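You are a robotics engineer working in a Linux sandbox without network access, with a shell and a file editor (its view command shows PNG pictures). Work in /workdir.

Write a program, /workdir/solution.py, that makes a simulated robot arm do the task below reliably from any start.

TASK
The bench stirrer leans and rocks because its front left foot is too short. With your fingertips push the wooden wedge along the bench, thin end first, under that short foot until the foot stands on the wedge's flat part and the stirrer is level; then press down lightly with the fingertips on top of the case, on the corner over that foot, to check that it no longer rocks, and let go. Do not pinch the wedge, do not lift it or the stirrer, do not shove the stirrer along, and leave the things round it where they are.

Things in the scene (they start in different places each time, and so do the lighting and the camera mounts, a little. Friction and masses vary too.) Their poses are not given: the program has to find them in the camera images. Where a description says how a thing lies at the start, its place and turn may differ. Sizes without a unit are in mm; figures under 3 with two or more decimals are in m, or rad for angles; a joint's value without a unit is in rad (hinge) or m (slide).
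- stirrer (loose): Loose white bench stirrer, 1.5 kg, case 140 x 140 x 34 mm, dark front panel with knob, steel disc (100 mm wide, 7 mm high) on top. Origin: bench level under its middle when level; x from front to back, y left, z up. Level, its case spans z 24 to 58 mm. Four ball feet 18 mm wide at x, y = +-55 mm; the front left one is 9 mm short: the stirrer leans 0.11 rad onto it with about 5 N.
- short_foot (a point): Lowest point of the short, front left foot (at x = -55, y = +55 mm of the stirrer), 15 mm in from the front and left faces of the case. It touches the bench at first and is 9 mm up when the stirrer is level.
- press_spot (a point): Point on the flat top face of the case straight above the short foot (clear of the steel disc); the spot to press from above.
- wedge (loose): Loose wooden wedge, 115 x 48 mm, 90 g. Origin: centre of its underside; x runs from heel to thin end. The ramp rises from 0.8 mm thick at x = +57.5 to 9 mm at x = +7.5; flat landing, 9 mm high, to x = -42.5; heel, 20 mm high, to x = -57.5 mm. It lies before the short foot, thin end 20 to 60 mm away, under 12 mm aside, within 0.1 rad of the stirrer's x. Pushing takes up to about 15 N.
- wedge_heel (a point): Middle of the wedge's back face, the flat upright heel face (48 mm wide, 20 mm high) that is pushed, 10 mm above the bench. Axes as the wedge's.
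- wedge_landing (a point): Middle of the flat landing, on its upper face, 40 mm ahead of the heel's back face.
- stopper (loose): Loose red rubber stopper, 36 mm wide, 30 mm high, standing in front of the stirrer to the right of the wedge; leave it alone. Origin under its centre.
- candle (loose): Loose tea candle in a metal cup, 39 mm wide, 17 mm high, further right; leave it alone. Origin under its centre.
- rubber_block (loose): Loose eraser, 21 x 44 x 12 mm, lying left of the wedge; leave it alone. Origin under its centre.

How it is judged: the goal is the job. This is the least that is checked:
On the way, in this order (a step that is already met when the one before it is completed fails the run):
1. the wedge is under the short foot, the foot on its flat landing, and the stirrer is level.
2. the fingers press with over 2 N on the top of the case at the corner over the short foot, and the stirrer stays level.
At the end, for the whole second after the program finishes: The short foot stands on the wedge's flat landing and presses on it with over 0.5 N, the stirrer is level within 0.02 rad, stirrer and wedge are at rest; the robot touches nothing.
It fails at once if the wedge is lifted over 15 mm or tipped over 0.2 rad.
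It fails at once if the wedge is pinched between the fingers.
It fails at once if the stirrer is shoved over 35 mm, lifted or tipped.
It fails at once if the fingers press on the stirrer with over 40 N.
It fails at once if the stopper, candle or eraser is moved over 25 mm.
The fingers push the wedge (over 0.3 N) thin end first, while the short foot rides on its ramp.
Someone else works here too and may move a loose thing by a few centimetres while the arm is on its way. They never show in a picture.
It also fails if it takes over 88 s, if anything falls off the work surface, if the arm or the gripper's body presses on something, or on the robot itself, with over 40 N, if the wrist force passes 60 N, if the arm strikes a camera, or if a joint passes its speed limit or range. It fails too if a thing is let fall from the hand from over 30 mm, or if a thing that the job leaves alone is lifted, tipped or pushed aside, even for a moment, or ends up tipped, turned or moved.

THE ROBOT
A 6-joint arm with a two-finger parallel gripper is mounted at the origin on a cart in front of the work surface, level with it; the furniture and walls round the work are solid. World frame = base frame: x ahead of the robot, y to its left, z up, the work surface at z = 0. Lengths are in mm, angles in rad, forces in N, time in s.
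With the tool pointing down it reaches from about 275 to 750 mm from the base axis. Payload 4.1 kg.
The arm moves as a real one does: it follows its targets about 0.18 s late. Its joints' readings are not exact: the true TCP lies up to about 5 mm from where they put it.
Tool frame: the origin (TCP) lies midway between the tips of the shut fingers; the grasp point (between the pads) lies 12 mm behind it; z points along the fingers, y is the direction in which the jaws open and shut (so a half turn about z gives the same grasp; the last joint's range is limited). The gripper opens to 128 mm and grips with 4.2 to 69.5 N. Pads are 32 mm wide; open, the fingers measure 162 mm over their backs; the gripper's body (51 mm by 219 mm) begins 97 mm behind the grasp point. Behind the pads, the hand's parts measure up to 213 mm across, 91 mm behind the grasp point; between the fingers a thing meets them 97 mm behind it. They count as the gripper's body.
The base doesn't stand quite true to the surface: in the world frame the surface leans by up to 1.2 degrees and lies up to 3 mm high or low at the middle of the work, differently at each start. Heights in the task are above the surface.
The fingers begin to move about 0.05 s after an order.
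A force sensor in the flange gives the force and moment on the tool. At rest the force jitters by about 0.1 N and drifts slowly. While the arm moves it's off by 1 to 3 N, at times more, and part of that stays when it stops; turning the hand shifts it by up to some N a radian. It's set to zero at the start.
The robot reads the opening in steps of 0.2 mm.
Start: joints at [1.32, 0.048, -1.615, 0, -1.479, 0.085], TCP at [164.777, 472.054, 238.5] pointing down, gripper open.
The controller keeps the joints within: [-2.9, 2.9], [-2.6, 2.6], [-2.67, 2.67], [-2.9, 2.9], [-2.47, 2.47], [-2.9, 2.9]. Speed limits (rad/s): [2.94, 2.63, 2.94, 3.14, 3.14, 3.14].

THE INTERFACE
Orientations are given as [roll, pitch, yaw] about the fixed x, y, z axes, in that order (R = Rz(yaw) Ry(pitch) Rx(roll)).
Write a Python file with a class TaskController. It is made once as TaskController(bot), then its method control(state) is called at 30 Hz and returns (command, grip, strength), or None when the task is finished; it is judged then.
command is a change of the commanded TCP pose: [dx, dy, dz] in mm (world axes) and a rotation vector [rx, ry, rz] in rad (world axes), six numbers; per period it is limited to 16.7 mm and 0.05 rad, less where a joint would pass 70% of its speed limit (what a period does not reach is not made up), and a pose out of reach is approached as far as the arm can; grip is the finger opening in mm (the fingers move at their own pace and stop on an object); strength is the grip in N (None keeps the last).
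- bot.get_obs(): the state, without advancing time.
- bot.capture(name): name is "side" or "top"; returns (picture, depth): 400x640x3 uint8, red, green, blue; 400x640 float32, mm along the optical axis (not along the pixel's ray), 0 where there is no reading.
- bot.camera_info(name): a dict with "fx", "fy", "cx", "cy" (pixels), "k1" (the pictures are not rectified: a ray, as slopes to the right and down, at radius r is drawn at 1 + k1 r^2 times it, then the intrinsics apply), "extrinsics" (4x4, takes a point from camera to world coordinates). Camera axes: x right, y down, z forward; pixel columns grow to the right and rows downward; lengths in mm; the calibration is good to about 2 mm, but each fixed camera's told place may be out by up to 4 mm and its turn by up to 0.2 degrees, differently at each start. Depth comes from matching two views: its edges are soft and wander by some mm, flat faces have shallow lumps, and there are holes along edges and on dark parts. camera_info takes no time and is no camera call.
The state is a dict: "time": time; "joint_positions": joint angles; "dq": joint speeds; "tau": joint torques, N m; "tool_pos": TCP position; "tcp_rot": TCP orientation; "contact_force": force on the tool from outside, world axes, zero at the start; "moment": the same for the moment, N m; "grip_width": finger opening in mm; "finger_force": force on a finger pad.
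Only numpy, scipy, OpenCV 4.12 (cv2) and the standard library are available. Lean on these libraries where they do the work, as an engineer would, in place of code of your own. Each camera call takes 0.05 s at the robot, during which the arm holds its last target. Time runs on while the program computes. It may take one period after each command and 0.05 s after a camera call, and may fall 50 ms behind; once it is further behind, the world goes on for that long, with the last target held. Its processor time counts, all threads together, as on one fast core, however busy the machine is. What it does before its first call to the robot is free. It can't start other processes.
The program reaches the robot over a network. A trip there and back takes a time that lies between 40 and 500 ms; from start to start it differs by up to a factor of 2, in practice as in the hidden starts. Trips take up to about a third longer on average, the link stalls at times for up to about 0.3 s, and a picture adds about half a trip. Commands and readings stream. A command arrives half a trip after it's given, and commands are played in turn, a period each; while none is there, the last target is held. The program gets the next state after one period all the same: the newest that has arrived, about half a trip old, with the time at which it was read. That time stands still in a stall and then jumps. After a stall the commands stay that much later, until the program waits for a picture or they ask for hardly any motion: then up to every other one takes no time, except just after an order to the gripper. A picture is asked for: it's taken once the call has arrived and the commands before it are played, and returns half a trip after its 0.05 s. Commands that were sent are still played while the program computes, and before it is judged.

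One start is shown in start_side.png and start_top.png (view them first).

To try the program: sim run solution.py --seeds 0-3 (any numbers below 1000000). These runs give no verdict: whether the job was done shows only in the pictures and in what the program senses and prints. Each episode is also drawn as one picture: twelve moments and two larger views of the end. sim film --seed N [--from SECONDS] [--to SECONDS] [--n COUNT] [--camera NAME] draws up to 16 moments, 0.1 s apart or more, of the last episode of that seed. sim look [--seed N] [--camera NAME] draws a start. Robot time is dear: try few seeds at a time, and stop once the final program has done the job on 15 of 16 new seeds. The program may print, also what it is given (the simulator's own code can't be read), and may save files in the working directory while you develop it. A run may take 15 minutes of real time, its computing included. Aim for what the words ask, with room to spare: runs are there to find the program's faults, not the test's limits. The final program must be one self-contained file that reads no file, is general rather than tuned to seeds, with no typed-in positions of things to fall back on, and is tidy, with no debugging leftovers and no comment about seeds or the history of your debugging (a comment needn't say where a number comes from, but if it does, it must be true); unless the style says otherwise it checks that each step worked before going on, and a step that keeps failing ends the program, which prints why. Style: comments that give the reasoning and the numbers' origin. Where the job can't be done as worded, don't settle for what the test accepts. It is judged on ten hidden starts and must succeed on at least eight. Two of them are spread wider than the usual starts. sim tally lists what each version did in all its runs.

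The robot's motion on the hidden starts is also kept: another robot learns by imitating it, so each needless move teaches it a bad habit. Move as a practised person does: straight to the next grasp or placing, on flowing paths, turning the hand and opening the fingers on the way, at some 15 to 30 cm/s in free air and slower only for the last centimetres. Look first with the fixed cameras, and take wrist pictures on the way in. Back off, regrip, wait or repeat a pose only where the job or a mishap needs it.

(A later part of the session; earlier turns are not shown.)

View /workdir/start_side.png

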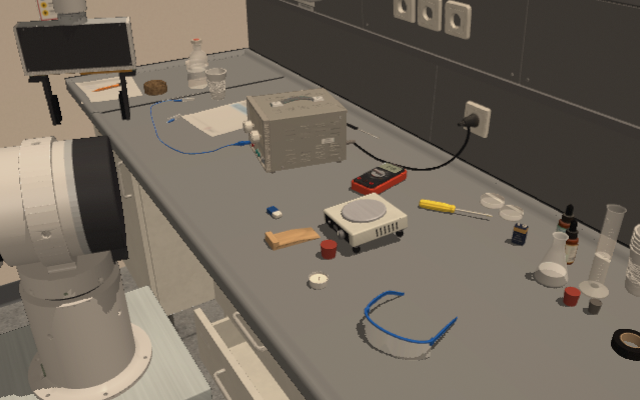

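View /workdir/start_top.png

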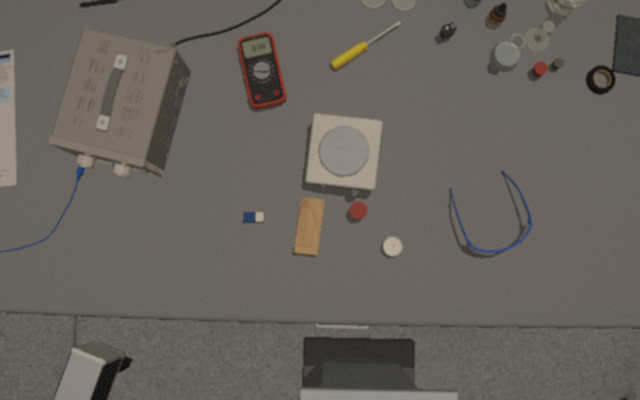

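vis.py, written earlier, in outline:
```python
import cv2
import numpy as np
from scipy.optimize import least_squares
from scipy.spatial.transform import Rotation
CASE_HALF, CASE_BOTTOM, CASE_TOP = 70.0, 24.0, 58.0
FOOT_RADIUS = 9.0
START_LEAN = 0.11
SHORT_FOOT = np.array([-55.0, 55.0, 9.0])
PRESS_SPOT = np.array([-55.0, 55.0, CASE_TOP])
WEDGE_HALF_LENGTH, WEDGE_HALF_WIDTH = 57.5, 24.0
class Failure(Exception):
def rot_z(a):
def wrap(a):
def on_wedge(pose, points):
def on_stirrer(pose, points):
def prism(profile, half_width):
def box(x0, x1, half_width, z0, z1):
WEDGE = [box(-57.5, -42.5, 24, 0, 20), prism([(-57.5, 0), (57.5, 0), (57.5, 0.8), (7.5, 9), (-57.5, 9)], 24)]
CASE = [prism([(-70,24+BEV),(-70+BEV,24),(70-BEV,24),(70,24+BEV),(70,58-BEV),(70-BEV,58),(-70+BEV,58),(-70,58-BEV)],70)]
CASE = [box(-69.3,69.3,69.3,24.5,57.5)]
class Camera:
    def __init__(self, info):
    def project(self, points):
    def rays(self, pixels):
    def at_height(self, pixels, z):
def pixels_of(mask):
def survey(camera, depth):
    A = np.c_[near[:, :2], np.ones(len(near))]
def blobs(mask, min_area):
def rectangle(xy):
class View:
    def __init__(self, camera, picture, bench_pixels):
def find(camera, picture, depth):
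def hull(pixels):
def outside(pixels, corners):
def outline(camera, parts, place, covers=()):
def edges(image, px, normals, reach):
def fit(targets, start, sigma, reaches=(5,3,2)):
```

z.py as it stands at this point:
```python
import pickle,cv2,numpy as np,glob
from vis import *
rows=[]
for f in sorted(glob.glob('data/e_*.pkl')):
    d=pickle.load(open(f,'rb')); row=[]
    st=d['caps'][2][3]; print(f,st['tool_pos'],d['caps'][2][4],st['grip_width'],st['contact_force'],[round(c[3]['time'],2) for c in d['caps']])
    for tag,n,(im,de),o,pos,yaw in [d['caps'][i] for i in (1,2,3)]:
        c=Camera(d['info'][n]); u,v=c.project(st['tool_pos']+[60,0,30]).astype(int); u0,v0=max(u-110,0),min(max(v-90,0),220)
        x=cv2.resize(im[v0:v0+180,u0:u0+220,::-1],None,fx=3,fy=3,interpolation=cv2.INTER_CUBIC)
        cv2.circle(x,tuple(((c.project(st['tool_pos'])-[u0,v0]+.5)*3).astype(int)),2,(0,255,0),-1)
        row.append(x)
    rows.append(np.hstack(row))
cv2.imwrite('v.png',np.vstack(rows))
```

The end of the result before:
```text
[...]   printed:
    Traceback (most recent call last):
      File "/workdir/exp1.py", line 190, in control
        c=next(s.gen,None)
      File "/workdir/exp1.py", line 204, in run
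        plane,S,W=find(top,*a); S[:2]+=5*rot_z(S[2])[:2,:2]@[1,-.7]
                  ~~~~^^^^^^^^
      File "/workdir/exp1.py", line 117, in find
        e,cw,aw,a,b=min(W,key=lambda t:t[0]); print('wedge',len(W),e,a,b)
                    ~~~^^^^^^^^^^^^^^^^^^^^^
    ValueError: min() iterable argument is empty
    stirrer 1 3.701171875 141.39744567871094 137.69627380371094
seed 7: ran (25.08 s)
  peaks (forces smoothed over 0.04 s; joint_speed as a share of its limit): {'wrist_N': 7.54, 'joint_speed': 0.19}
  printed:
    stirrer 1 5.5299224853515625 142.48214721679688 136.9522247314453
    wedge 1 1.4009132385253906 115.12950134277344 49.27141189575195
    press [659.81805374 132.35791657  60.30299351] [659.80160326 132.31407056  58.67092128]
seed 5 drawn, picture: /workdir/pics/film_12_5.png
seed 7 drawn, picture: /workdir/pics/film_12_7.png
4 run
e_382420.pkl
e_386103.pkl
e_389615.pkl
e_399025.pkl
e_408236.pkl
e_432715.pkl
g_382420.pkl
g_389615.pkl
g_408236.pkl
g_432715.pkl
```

```bash
cd /workdir; mkdir -p looks; for s in 4 5 6 8 9 10 11 12 13 14 15 16; do for c in top side; do p=$(sim look --seed $s --camera $c | sed 's/picture: //'); cp $p looks/${c}_$s.png; done; done; python3 - <<'E'
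import cv2,numpy as np
S=[4,5,6,8,9,10,11,12,13,14,15,16]
print(cv2.imread('looks/top_4.png').shape)
t=[np.vstack([cv2.imread(f'looks/top_{s}.png')[40:320,170:500],cv2.imread(f'looks/side_{s}.png')[120:340,170:500]]) for s in S]
cv2.imwrite('v.png',np.vstack([np.hstack(t[:6]),np.hstack(t[6:])]))
import pickle
np.set_printoptions(precision=2,suppress=True,linewidth=160)
for f in('386103','399025'):
    d=pickle.load(open(f'data/e_{f}.pkl','rb')); print(f)
    L=d['log']
    for i,(tag,st,pos,yaw) in enumerate(L):
        if tag in('down','push','over') and i%6==0: print(tag,round(st['time'],2),pos,st['tool_pos'],st['contact_force'],st['moment'])
    P=[l for l in L if l[0]=='press']
    for tag,st,pos,yaw in P[:-90:30]+P[-90:-40:2]+P[-40::8]: print(tag,round(st['time'],2),pos,st['tool_pos'],st['contact_force'])
E
```

View /workdir/v.png

View /workdir/pics/film_12_7.png

```text
(400, 640, 3)
386103
down 4.58 [383.26  92.06  50.5 ] [383.16  92.63  52.82] [ 4.85 -2.03  0.72] [-0.11 -0.28 -0.13]
down 4.77 [384.62  91.9   39.28] [383.14  92.57  52.76] [ 4.52 -2.43  0.45] [-0.12 -0.28 -0.13]
down 4.97 [386.44  91.68  24.22] [384.82  93.03  51.19] [ 4.24 -1.34  0.71] [-0.09 -0.28 -0.13]
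down 5.12 [387.8   91.51  13.  ] [385.5   92.82  43.37] [ 5.35 -1.14  0.77] [-0.1  -0.29 -0.14]
down 5.36 [388.01  91.49  11.23] [385.72  91.89  25.05] [ 5.35 -1.18 -0.46] [-0.13 -0.33 -0.15]
down 5.58 [388.01  91.49  11.23] [387.24  91.8   13.9 ] [ 5.99 -1.94 -0.67] [-0.15 -0.33 -0.14]
push 6.47 [389.35  91.45  11.23] [388.29  92.04  11.92] [ 5.05 -2.06  0.12] [-0.12 -0.31 -0.15]
push 6.69 [393.14  91.33  11.21] [388.25  92.    11.88] [ 5.28 -2.17  0.24] [-0.13 -0.31 -0.15]
push 6.89 [399.08  91.15  11.18] [389.18  91.75  11.53] [ 4.82 -1.86 -0.09] [-0.13 -0.28 -0.13]
push 7.09 [406.84  90.92  11.15] [393.29  91.76  11.72] [ 4.2  -2.27  0.13] [-0.14 -0.27 -0.13]
push 7.29 [416.11  90.63  11.1 ] [399.25  91.58  11.69] [ 4.57 -2.45 -0.13] [-0.16 -0.27 -0.12]
push 7.49 [426.57  90.31  11.06] [407.1   91.42  11.62] [ 5.49 -1.58  0.01] [-0.13 -0.24 -0.15]
push 7.67 [437.9   89.97  11.  ] [415.15  91.2   11.65] [ 3.74 -1.86 -0.19] [-0.16 -0.23 -0.13]
push 7.9 [449.79  89.61  10.95] [426.04  90.77  11.56] [ 5.09 -1.5  -0.03] [-0.13 -0.21 -0.12]
push 8.08 [461.91  89.24  10.89] [436.46  90.52  11.6 ] [ 4.91 -2.34  0.35] [-0.09 -0.23 -0.14]
push 8.28 [473.96  88.87  10.84] [448.12  90.11  11.45] [ 4.37 -1.94 -0.2 ] [-0.14 -0.22 -0.13]
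push 8.5 [485.61  88.52  10.79] [457.46  89.48  11.13] [-3.09 -0.51  7.55] [ 0.24  1.41 -0.04]
push 8.7 [496.54  88.18  10.74] [467.95  89.15  11.17] [ 0.95 -1.79  0.62] [ 0.04  0.9  -0.09]
push 8.87 [506.45  87.88  10.69] [478.04  88.91  11.12] [-0.79 -1.73  4.86] [ 0.04  1.04 -0.09]
push 9.09 [515.    87.62  10.65] [490.87  88.55  11.12] [-1.6  -1.09  5.36] [ 0.08  1.   -0.11]
push 9.28 [521.89  87.41  10.62] [500.91  88.25  11.11] [-1.37 -1.61  5.35] [ 0.05  0.97 -0.09]
push 9.47 [526.8   87.26  10.6 ] [509.45  88.04  11.05] [-0.8  -1.03  4.59] [-0.    0.93 -0.09]
push 9.68 [529.4   87.18  10.58] [517.89  87.85  11.01] [ 1.72 -2.21  3.77] [-0.08  0.55 -0.14]
push 9.9 [529.74  87.17  10.58] [523.85  87.62  10.99] [-1.24 -0.72  5.06] [ 0.02  0.98 -0.11]
push 10.09 [529.74  87.17  10.58] [527.48  87.52  10.97] [-0.87 -1.36  5.48] [-0.02  0.96 -0.13]
over 11.03 [528.5   87.32  21.52] [528.83  87.47  10.98] [-1.   -1.25  4.8 ] [ 0.01  1.02 -0.12]
over 11.22 [525.77  87.65  45.58] [528.73  87.43  11.14] [ 3.31 -1.77 -1.86] [-0.01  0.2  -0.15]
over 11.4 [523.04  87.98  69.65] [527.59  87.14  19.17] [ 4.79 -1.35 -1.67] [-0.12 -0.3  -0.14]
over 11.62 [521.8   88.13  80.58] [526.8   87.84  47.81] [ 5.72 -1.86  0.89] [-0.12 -0.29 -0.14]
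over 11.77 [531.71  87.3   78.5 ] [525.32  88.5   65.55] [ 3.89 -2.25 -0.09] [-0.15 -0.26 -0.11]
over 12.03 [553.53  85.47  73.93] [523.44  88.84  80.8 ] [ 4.78 -1.83  0.37] [-0.12 -0.27 -0.16]
over 12.2 [575.34  83.64  69.36] [530.37  88.41  79.56] [ 4.86 -2.01  1.05] [-0.08 -0.23 -0.14]
over 12.43 [585.26  82.81  67.28] [555.34  85.93  73.1 ] [ 4.77 -2.11 -0.15] [-0.13 -0.31 -0.14]
over 12.63 [585.26  82.81  67.28] [575.93  83.97  67.65] [ 5.41 -2.65 -0.05] [-0.12 -0.31 -0.12]
over 13.54 [585.26  82.81  67.28] [585.33  83.34  67.81] [ 4.73 -2.04 -0.43] [-0.15 -0.29 -0.13]
over 13.74 [585.26  82.81  67.28] [585.38  83.26  67.8 ] [ 4.96 -2.34 -0.19] [-0.15 -0.3  -0.13]
press 13.78 [585.26  82.81  67.25] [585.39  83.23  67.79] [ 4.93 -2.14 -0.11]
press 14.8 [585.26  82.81  66.25] [585.6   83.29  67.4 ] [ 4.76 -2.36 -0.24]
press 15.79 [585.26  82.81  65.25] [585.44  83.3   66.19] [ 4.56 -1.78 -0.17]
press 16.8 [585.26  82.81  64.25] [585.4   83.29  65.14] [ 4.65 -2.17  0.29]
press 17.78 [585.26  82.81  63.25] [585.4   83.28  64.17] [ 4.63 -1.74 -0.12]
press 18.74 [585.26  82.81  62.25] [585.41  83.32  63.21] [ 4.48 -1.99  0.17]
press 19.77 [585.26  82.81  61.25] [585.38  83.32  62.18] [ 5.22 -2.14  0.52]
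press 20.8 [585.26  82.81  60.25] [585.4   83.22  61.14] [ 4.88 -2.14  0.48]
press 21.79 [585.26  82.81  59.25] [585.41  83.21  60.15] [ 5.59 -2.38  0.51]
press 22.78 [585.26  82.81  58.25] [585.4   83.23  59.16] [ 5.11 -1.92  0.64]
press 23.79 [585.26  82.81  57.25] [585.39  83.21  58.1 ] [ 4.97 -2.34  0.62]
press 24.77 [585.26  82.81  56.25] [585.43  83.26  57.19] [ 4.55 -2.16  0.23]
press 25.21 [585.26  82.81  55.82] [585.42  83.22  56.73] [ 5.27 -2.6   0.19]
press 25.27 [585.26  82.81  55.75] [585.41  83.23  56.65] [ 4.88 -2.59  0.39]
press 25.37 [585.26  82.81  55.68] [585.42  83.21  56.58] [ 5.27 -2.52  0.27]
press 25.43 [585.26  82.81  55.62] [585.41  83.24  56.51] [ 5.25 -2.54  0.15]
press 25.48 [585.26  82.81  55.55] [585.43  83.23  56.47] [ 5.08 -2.55  0.42]
press 25.53 [585.26  82.81  55.48] [585.41  83.3   56.41] [ 4.82 -2.34 -0.05]
press 25.6 [585.26  82.81  55.42] [585.4   83.29  56.35] [ 4.87 -2.68  0.1 ]
press 25.68 [585.26  82.81  55.35] [585.38  83.29  56.24] [ 4.93 -2.36  0.35]
press 25.75 [585.26  82.81  55.28] [585.39  83.28  56.18] [ 4.69 -2.1   0.11]
press 25.82 [585.26  82.81  55.22] [585.42  83.29  56.15] [ 4.91 -2.58  0.44]
press 25.9 [585.26  82.81  55.15] [585.4   83.28  56.03] [ 4.63 -2.44  0.1 ]
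press 25.93 [585.26  82.81  55.08] [585.4   83.3   56.01] [ 4.59 -2.24  0.02]
press 26.0 [585.26  82.81  55.02] [585.39  83.28  55.93] [ 4.65 -2.23  0.08]
press 26.09 [585.26  82.81  54.95] [585.41  83.28  55.85] [ 4.52 -2.35  0.19]
press 26.15 [585.26  82.81  54.88] [585.4   83.28  55.81] [ 4.7  -2.12  1.01]
press 26.23 [585.26  82.81  54.85] [585.4   83.31  55.77] [ 4.69 -2.24  1.64]
press 26.3 [585.26  82.81  54.85] [585.4   83.31  55.72] [ 4.26 -1.93  2.03]
press 26.34 [585.26  82.81  54.85] [585.4   83.27  55.74] [ 4.02 -1.94  2.72]
press 26.42 [585.26  82.81  54.85] [585.39  83.3   55.7 ] [ 4.07 -1.4   3.35]
press 26.48 [585.26  82.81  54.85] [585.4   83.32  55.66] [ 3.3  -1.38  4.77]
press 26.56 [585.26  82.81  54.85] [585.41  83.33  55.63] [ 2.99 -1.45  5.58]
press 26.61 [585.26  82.81  54.85] [585.39  83.33  55.62] [ 3.05 -1.04  6.04]
press 26.7 [585.26  82.81  54.85] [585.41  83.3   55.63] [ 3.16 -1.07  6.23]
press 26.73 [585.26  82.81  54.85] [585.45  83.31  55.65] [ 2.94 -1.33  6.  ]
press 26.79 [585.26  82.81  54.85] [585.43  83.3   55.65] [ 2.71 -0.95  6.3 ]
press 26.88 [585.26  82.81  54.85] [585.43  83.34  55.62] [ 3.17 -1.23  6.09]
press 27.16 [585.26  82.81  54.85] [585.4   83.29  55.62] [ 2.65 -1.38  5.93]
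press 27.43 [585.26  82.81  54.85] [585.43  83.32  55.65] [ 3.51 -1.07  5.94]
press 27.69 [585.26  82.81  54.85] [585.4   83.32  55.62] [ 3.05 -0.99  5.73]
press 27.93 [585.26  82.81  54.85] [585.43  83.29  55.63] [ 3.06 -0.92  5.5 ]
399025
down 4.3 [460.45 164.41  47.32] [460.32 164.61  49.38] [-1.78 -4.48 -0.33] [-0.11  0.04 -0.04]
down 4.49 [461.81 164.27  36.12] [460.25 164.51  49.05] [-0.67 -4.25 -0.26] [-0.1   0.04 -0.04]
down 4.67 [463.64 164.09  21.08] [461.75 164.97  46.82] [-1.25 -4.48  0.19] [-0.09  0.03 -0.04]
down 4.87 [465.   163.95   9.88] [462.45 164.53  35.29] [-1.38 -4.09  0.04] [-0.1   0.02 -0.04]
down 5.08 [465.21 163.93   8.12] [463.19 163.78  18.49] [-1.02 -3.71  0.68] [-0.1   0.01 -0.04]
down 5.3 [465.21 163.93   8.12] [464.34 163.65   8.78] [-1.31 -4.99 -0.34] [-0.11  0.02 -0.04]
push 6.19 [466.52 163.66   8.13] [465.34 164.03   8.35] [-1.1  -4.36 -0.1 ] [-0.1   0.03 -0.04]
push 6.39 [470.24 162.9    8.16] [465.31 163.96   8.27] [-1.1  -4.12  0.06] [-0.1   0.03 -0.04]
push 6.58 [476.05 161.71   8.2 ] [466.89 163.49   8.02] [-1.09 -4.22  0.39] [-0.1   0.04 -0.04]
push 6.8 [483.65 160.15   8.25] [471.72 162.68   8.18] [-1.32 -4.79  0.17] [-0.1   0.03 -0.06]
push 7.01 [492.73 158.29   8.32] [477.77 161.32   8.17] [-1.21 -4.45 -0.19] [-0.1   0.05 -0.04]
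push 7.2 [502.97 156.19   8.39] [485.18 159.86   8.25] [-1.63 -4.26  0.63] [-0.09  0.09 -0.03]
push 7.41 [514.07 153.91   8.47] [493.82 158.04   8.31] [-1.81 -4.29  0.38] [-0.08  0.08 -0.03]
push 7.6 [525.71 151.53   8.56] [503.22 156.16   8.48] [-0.92 -3.44  0.43] [-0.08  0.07 -0.04]
push 7.76 [537.58 149.09   8.64] [512.   154.38   8.5 ] [-1.52 -3.99 -0.05] [-0.08  0.09 -0.03]
push 7.98 [549.38 146.68   8.73] [524.83 151.67   8.51] [-3.57 -4.05  1.66] [ 0.05  0.64 -0.03]
push 8.19 [560.78 144.34   8.81] [536.28 149.02   8.6 ] [-7.19 -3.36  4.  ] [ 0.09  1.19 -0.03]
push 8.4 [571.49 142.14   8.89] [548.6  146.51   8.66] [-6.6  -3.39  4.08] [ 0.09  1.13 -0.02]
push 8.6 [581.19 140.15   8.96] [560.05 144.21   8.75] [-6.03 -3.69  5.18] [ 0.07  1.08 -0.03]
push 8.81 [589.57 138.44   9.02] [571.56 141.98   8.82] [-5.62 -3.33  3.5 ] [ 0.05  1.02 -0.03]
push 9.0 [596.31 137.05   9.07] [581.33 140.17   8.89] [-1.5  -3.35  0.03] [-0.05  0.21 -0.02]
push 9.17 [601.12 136.07   9.1 ] [587.89 138.66   8.9 ] [-5.06 -3.39  1.58] [ 0.11  1.06 -0.03]
push 9.41 [603.67 135.55   9.12] [596.35 137.04   9.01] [-6.05 -3.2   2.13] [ 0.1   1.03 -0.02]
push 9.57 [604.   135.48   9.12] [600.48 136.18   9.04] [-5.46 -2.62  1.39] [ 0.12  1.01 -0.01]
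push 9.81 [604.   135.48   9.12] [603.48 135.56   9.06] [-5.22 -3.96  0.82] [ 0.1   0.94 -0.02]
over 10.68 [602.76 135.6   20.06] [603.96 135.45   9.08] [-4.81 -3.52 -2.15] [ 0.1   0.88 -0.01]
over 10.88 [600.02 135.88  44.12] [603.84 135.4    9.54] [-1.59 -4.51 -1.14] [-0.09  0.13 -0.04]
over 11.07 [597.29 136.16  68.18] [602.08 134.86  22.59] [-0.08 -4.07 -1.19] [-0.12  0.02 -0.04]
over 11.28 [596.04 136.29  79.12] [600.71 135.71  49.34] [-0.85 -4.58  0.98] [-0.11  0.03 -0.04]
over 11.37 [606.01 135.67  77.18] [599.7  136.22  60.92] [-1.12 -3.9  -0.8 ] [-0.11  0.03 -0.05]
over 11.68 [627.92 134.3   72.9 ] [596.98 136.48  78.91] [-0.49 -5.03  0.09] [-0.11  0.03 -0.05]
over 11.88 [649.84 132.93  68.62] [596.58 136.32  78.24] [-1.87 -3.84 -0.36] [-0.1   0.09 -0.04]
over 12.07 [659.8  132.31  66.67] [608.46 136.24  77.69] [-1.55 -4.84 -0.15] [-0.1   0.08 -0.05]
over 12.28 [659.8  132.31  66.67] [632.72 134.37  71.56] [-0.47 -4.12 -0.25] [-0.1   0.03 -0.04]
over 13.28 [659.8  132.31  66.67] [659.74 132.46  66.91] [-0.58 -4.41  0.05] [-0.11  0.02 -0.05]
over 13.49 [659.8  132.31  66.67] [659.73 132.33  66.65] [-0.74 -4.46  0.51] [-0.1   0.02 -0.04]
press 13.53 [659.8  132.31  66.64] [659.73 132.31  66.66] [-0.9  -4.44  0.09]
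press 14.52 [659.8  132.31  65.64] [660.   132.35  66.28] [-1.31 -4.86 -0.08]
press 15.52 [659.8  132.31  64.64] [659.84 132.3   65.03] [-1.07 -4.7  -0.23]
press 16.5 [659.8  132.31  63.64] [659.82 132.31  64.05] [-1.2  -4.86  0.07]
press 17.52 [659.8  132.31  62.64] [659.82 132.28  63.02] [-0.94 -5.14 -0.5 ]
press 18.51 [659.8  132.31  61.64] [659.79 132.4   62.02] [-1.21 -4.66  0.4 ]
press 19.38 [659.8  132.31  60.74] [659.81 132.38  61.13] [-1.02 -5.1  -0.26]
press 19.49 [659.8  132.31  60.67] [659.78 132.37  61.01] [-0.88 -4.99  0.  ]
press 19.56 [659.8  132.31  60.6 ] [659.78 132.39  60.93] [-1.09 -4.53  0.24]
press 19.59 [659.8  132.31  60.54] [659.79 132.36  60.89] [-1.25 -4.95 -0.29]
press 19.68 [659.8  132.31  60.47] [659.8  132.37  60.81] [-0.98 -4.77 -0.36]
press 19.73 [659.8  132.31  60.4 ] [659.79 132.35  60.77] [-1.05 -4.72 -0.23]
press 19.82 [659.8  132.31  60.34] [659.76 132.37  60.69] [-0.86 -4.74 -0.15]
press 19.85 [659.8  132.31  60.27] [659.79 132.37  60.7 ] [-1.13 -4.91 -0.28]
press 19.91 [659.8  132.31  60.2 ] [659.84 132.36  60.68] [-1.03 -4.9  -0.15]
press 19.99 [659.8  132.31  60.14] [659.78 132.35  60.54] [-1.35 -4.39 -0.06]
press 20.04 [659.8  132.31  60.07] [659.8  132.38  60.49] [-1.   -4.84 -0.38]
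press 20.12 [659.8  132.31  60.  ] [659.76 132.36  60.4 ] [-1.23 -4.8   0.13]
press 20.21 [659.8  132.31  59.94] [659.75 132.36  60.3 ] [-1.27 -4.58  1.35]
press 20.27 [659.8  132.31  59.87] [659.82 132.38  60.35] [-1.48 -4.3   0.78]
press 20.33 [659.8  132.31  59.8 ] [659.8  132.38  60.32] [-1.67 -4.15  1.99]
press 20.41 [659.8  132.31  59.77] [659.8  132.38  60.29] [-2.07 -4.47  2.45]
press 20.49 [659.8  132.31  59.77] [659.8  132.35  60.22] [-2.13 -3.95  4.01]
press 20.56 [659.8  132.31  59.77] [659.81 132.34  60.23] [-2.88 -4.01  4.76]
press 20.62 [659.8  132.31  59.77] [659.82 132.37  60.22] [-3.05 -4.04  5.39]
press 20.68 [659.8  132.31  59.77] [659.81 132.41  60.18] [-3.47 -3.69  6.56]
press 20.74 [659.8  132.31  59.77] [659.8  132.41  60.18] [-3.55 -3.89  6.33]
press 20.82 [659.8  132.31  59.77] [659.83 132.39  60.2 ] [-3.25 -3.41  6.11]
press 20.89 [659.8  132.31  59.77] [659.85 132.4   60.2 ] [-3.37 -3.87  6.04]
press 20.93 [659.8  132.31  59.77] [659.85 132.38  60.2 ] [-3.53 -3.69  6.26]
press 20.98 [659.8  132.31  59.77] [659.82 132.41  60.19] [-3.38 -3.9   6.41]
press 21.07 [659.8  132.31  59.77] [659.82 132.41  60.17] [-3.36 -3.94  6.31]
press 21.35 [659.8  132.31  59.77] [659.81 132.39  60.17] [-3.54 -3.71  6.35]
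press 21.62 [659.8  132.31  59.77] [659.84 132.42  60.22] [-3.66 -3.41  6.19]
press 21.89 [659.8  132.31  59.77] [659.83 132.38  60.19] [-3.61 -3.72  6.46]
press 22.14 [659.8  132.31  59.77] [659.83 132.4   60.2 ] [-3.62 -3.83  6.49]
```

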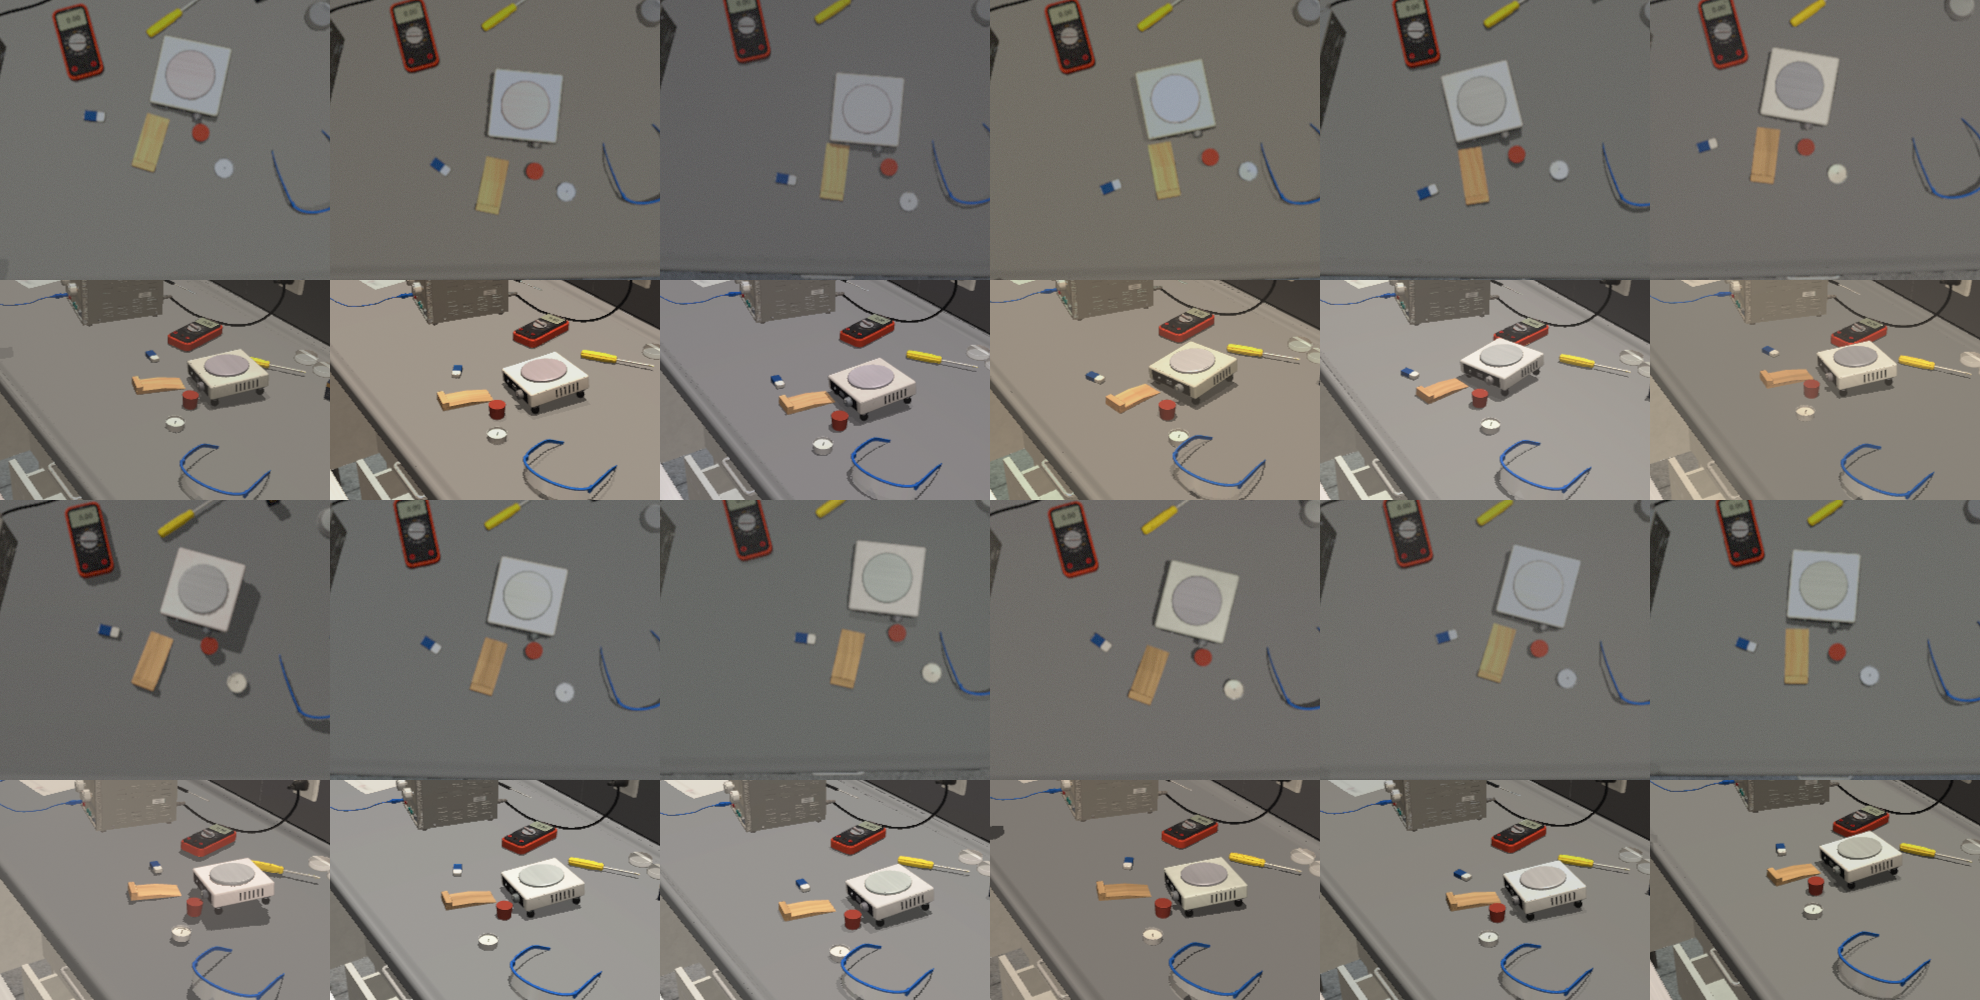

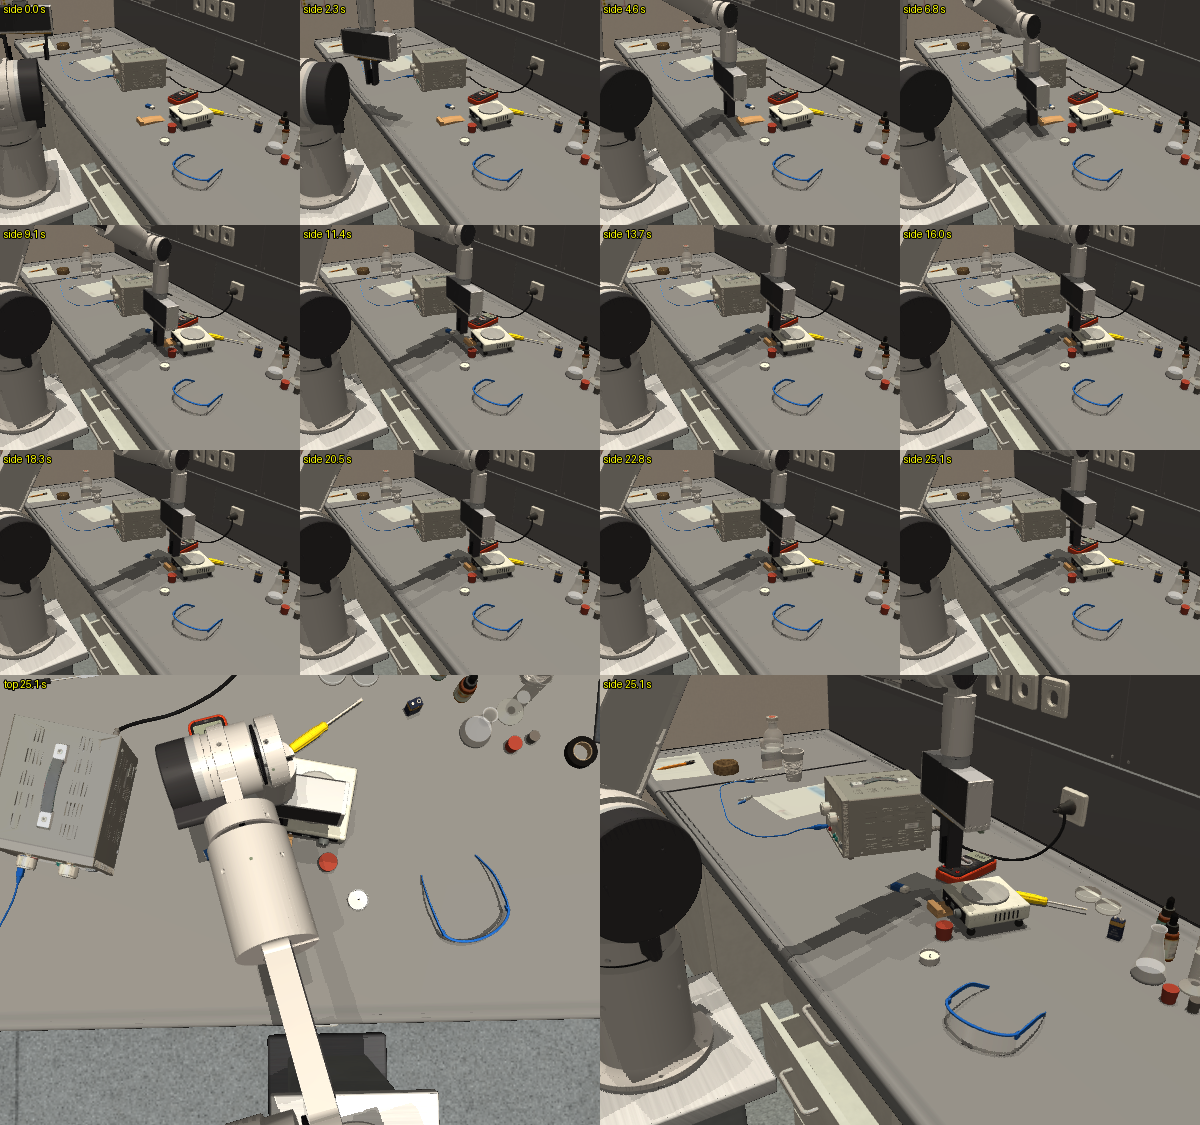

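```bash
cd /workdir; cat > z.py <<'E'
import pickle,cv2,numpy as np,glob
from vis import *
rows=[]
for f in('386103','399025'):
  d=pickle.load(open(f'data/e_{f}.pkl','rb'))
  for cam,idx in(('side',(4,6,8,10)),('depth',(4,6,8,9))):
    row=[]
    for tag,n,(im,de),st,pos,yaw in [d['caps'][i] for i in idx]:
        c=Camera(d['info'][n]); w=50 if cam=='side' else 100
        u,v=c.project(st['tool_pos']+([25,0,10] if cam=='side' else [0,0,80])).astype(int); u0,v0=max(u-w,0),max(v-w,0)
        if cam=='depth':
            d0=((st['tool_pos']+[0,0,100]-c.place)@c.axes)[2]
            im=cv2.applyColorMap(np.clip((de-d0+150)*.85,0,255).astype(np.uint8),cv2.COLORMAP_TURBO)[...,::-1].copy(); im[de==0]=0
        x=cv2.resize(im[v0:v0+2*w,u0:u0+2*w,::-1],(500,500),interpolation=cv2.INTER_CUBIC)
        row.append(x)
    rows.append(np.hstack(row))
cv2.imwrite('v.png',np.vstack(rows))
E
python3 z.py
```

View /workdir/v.png

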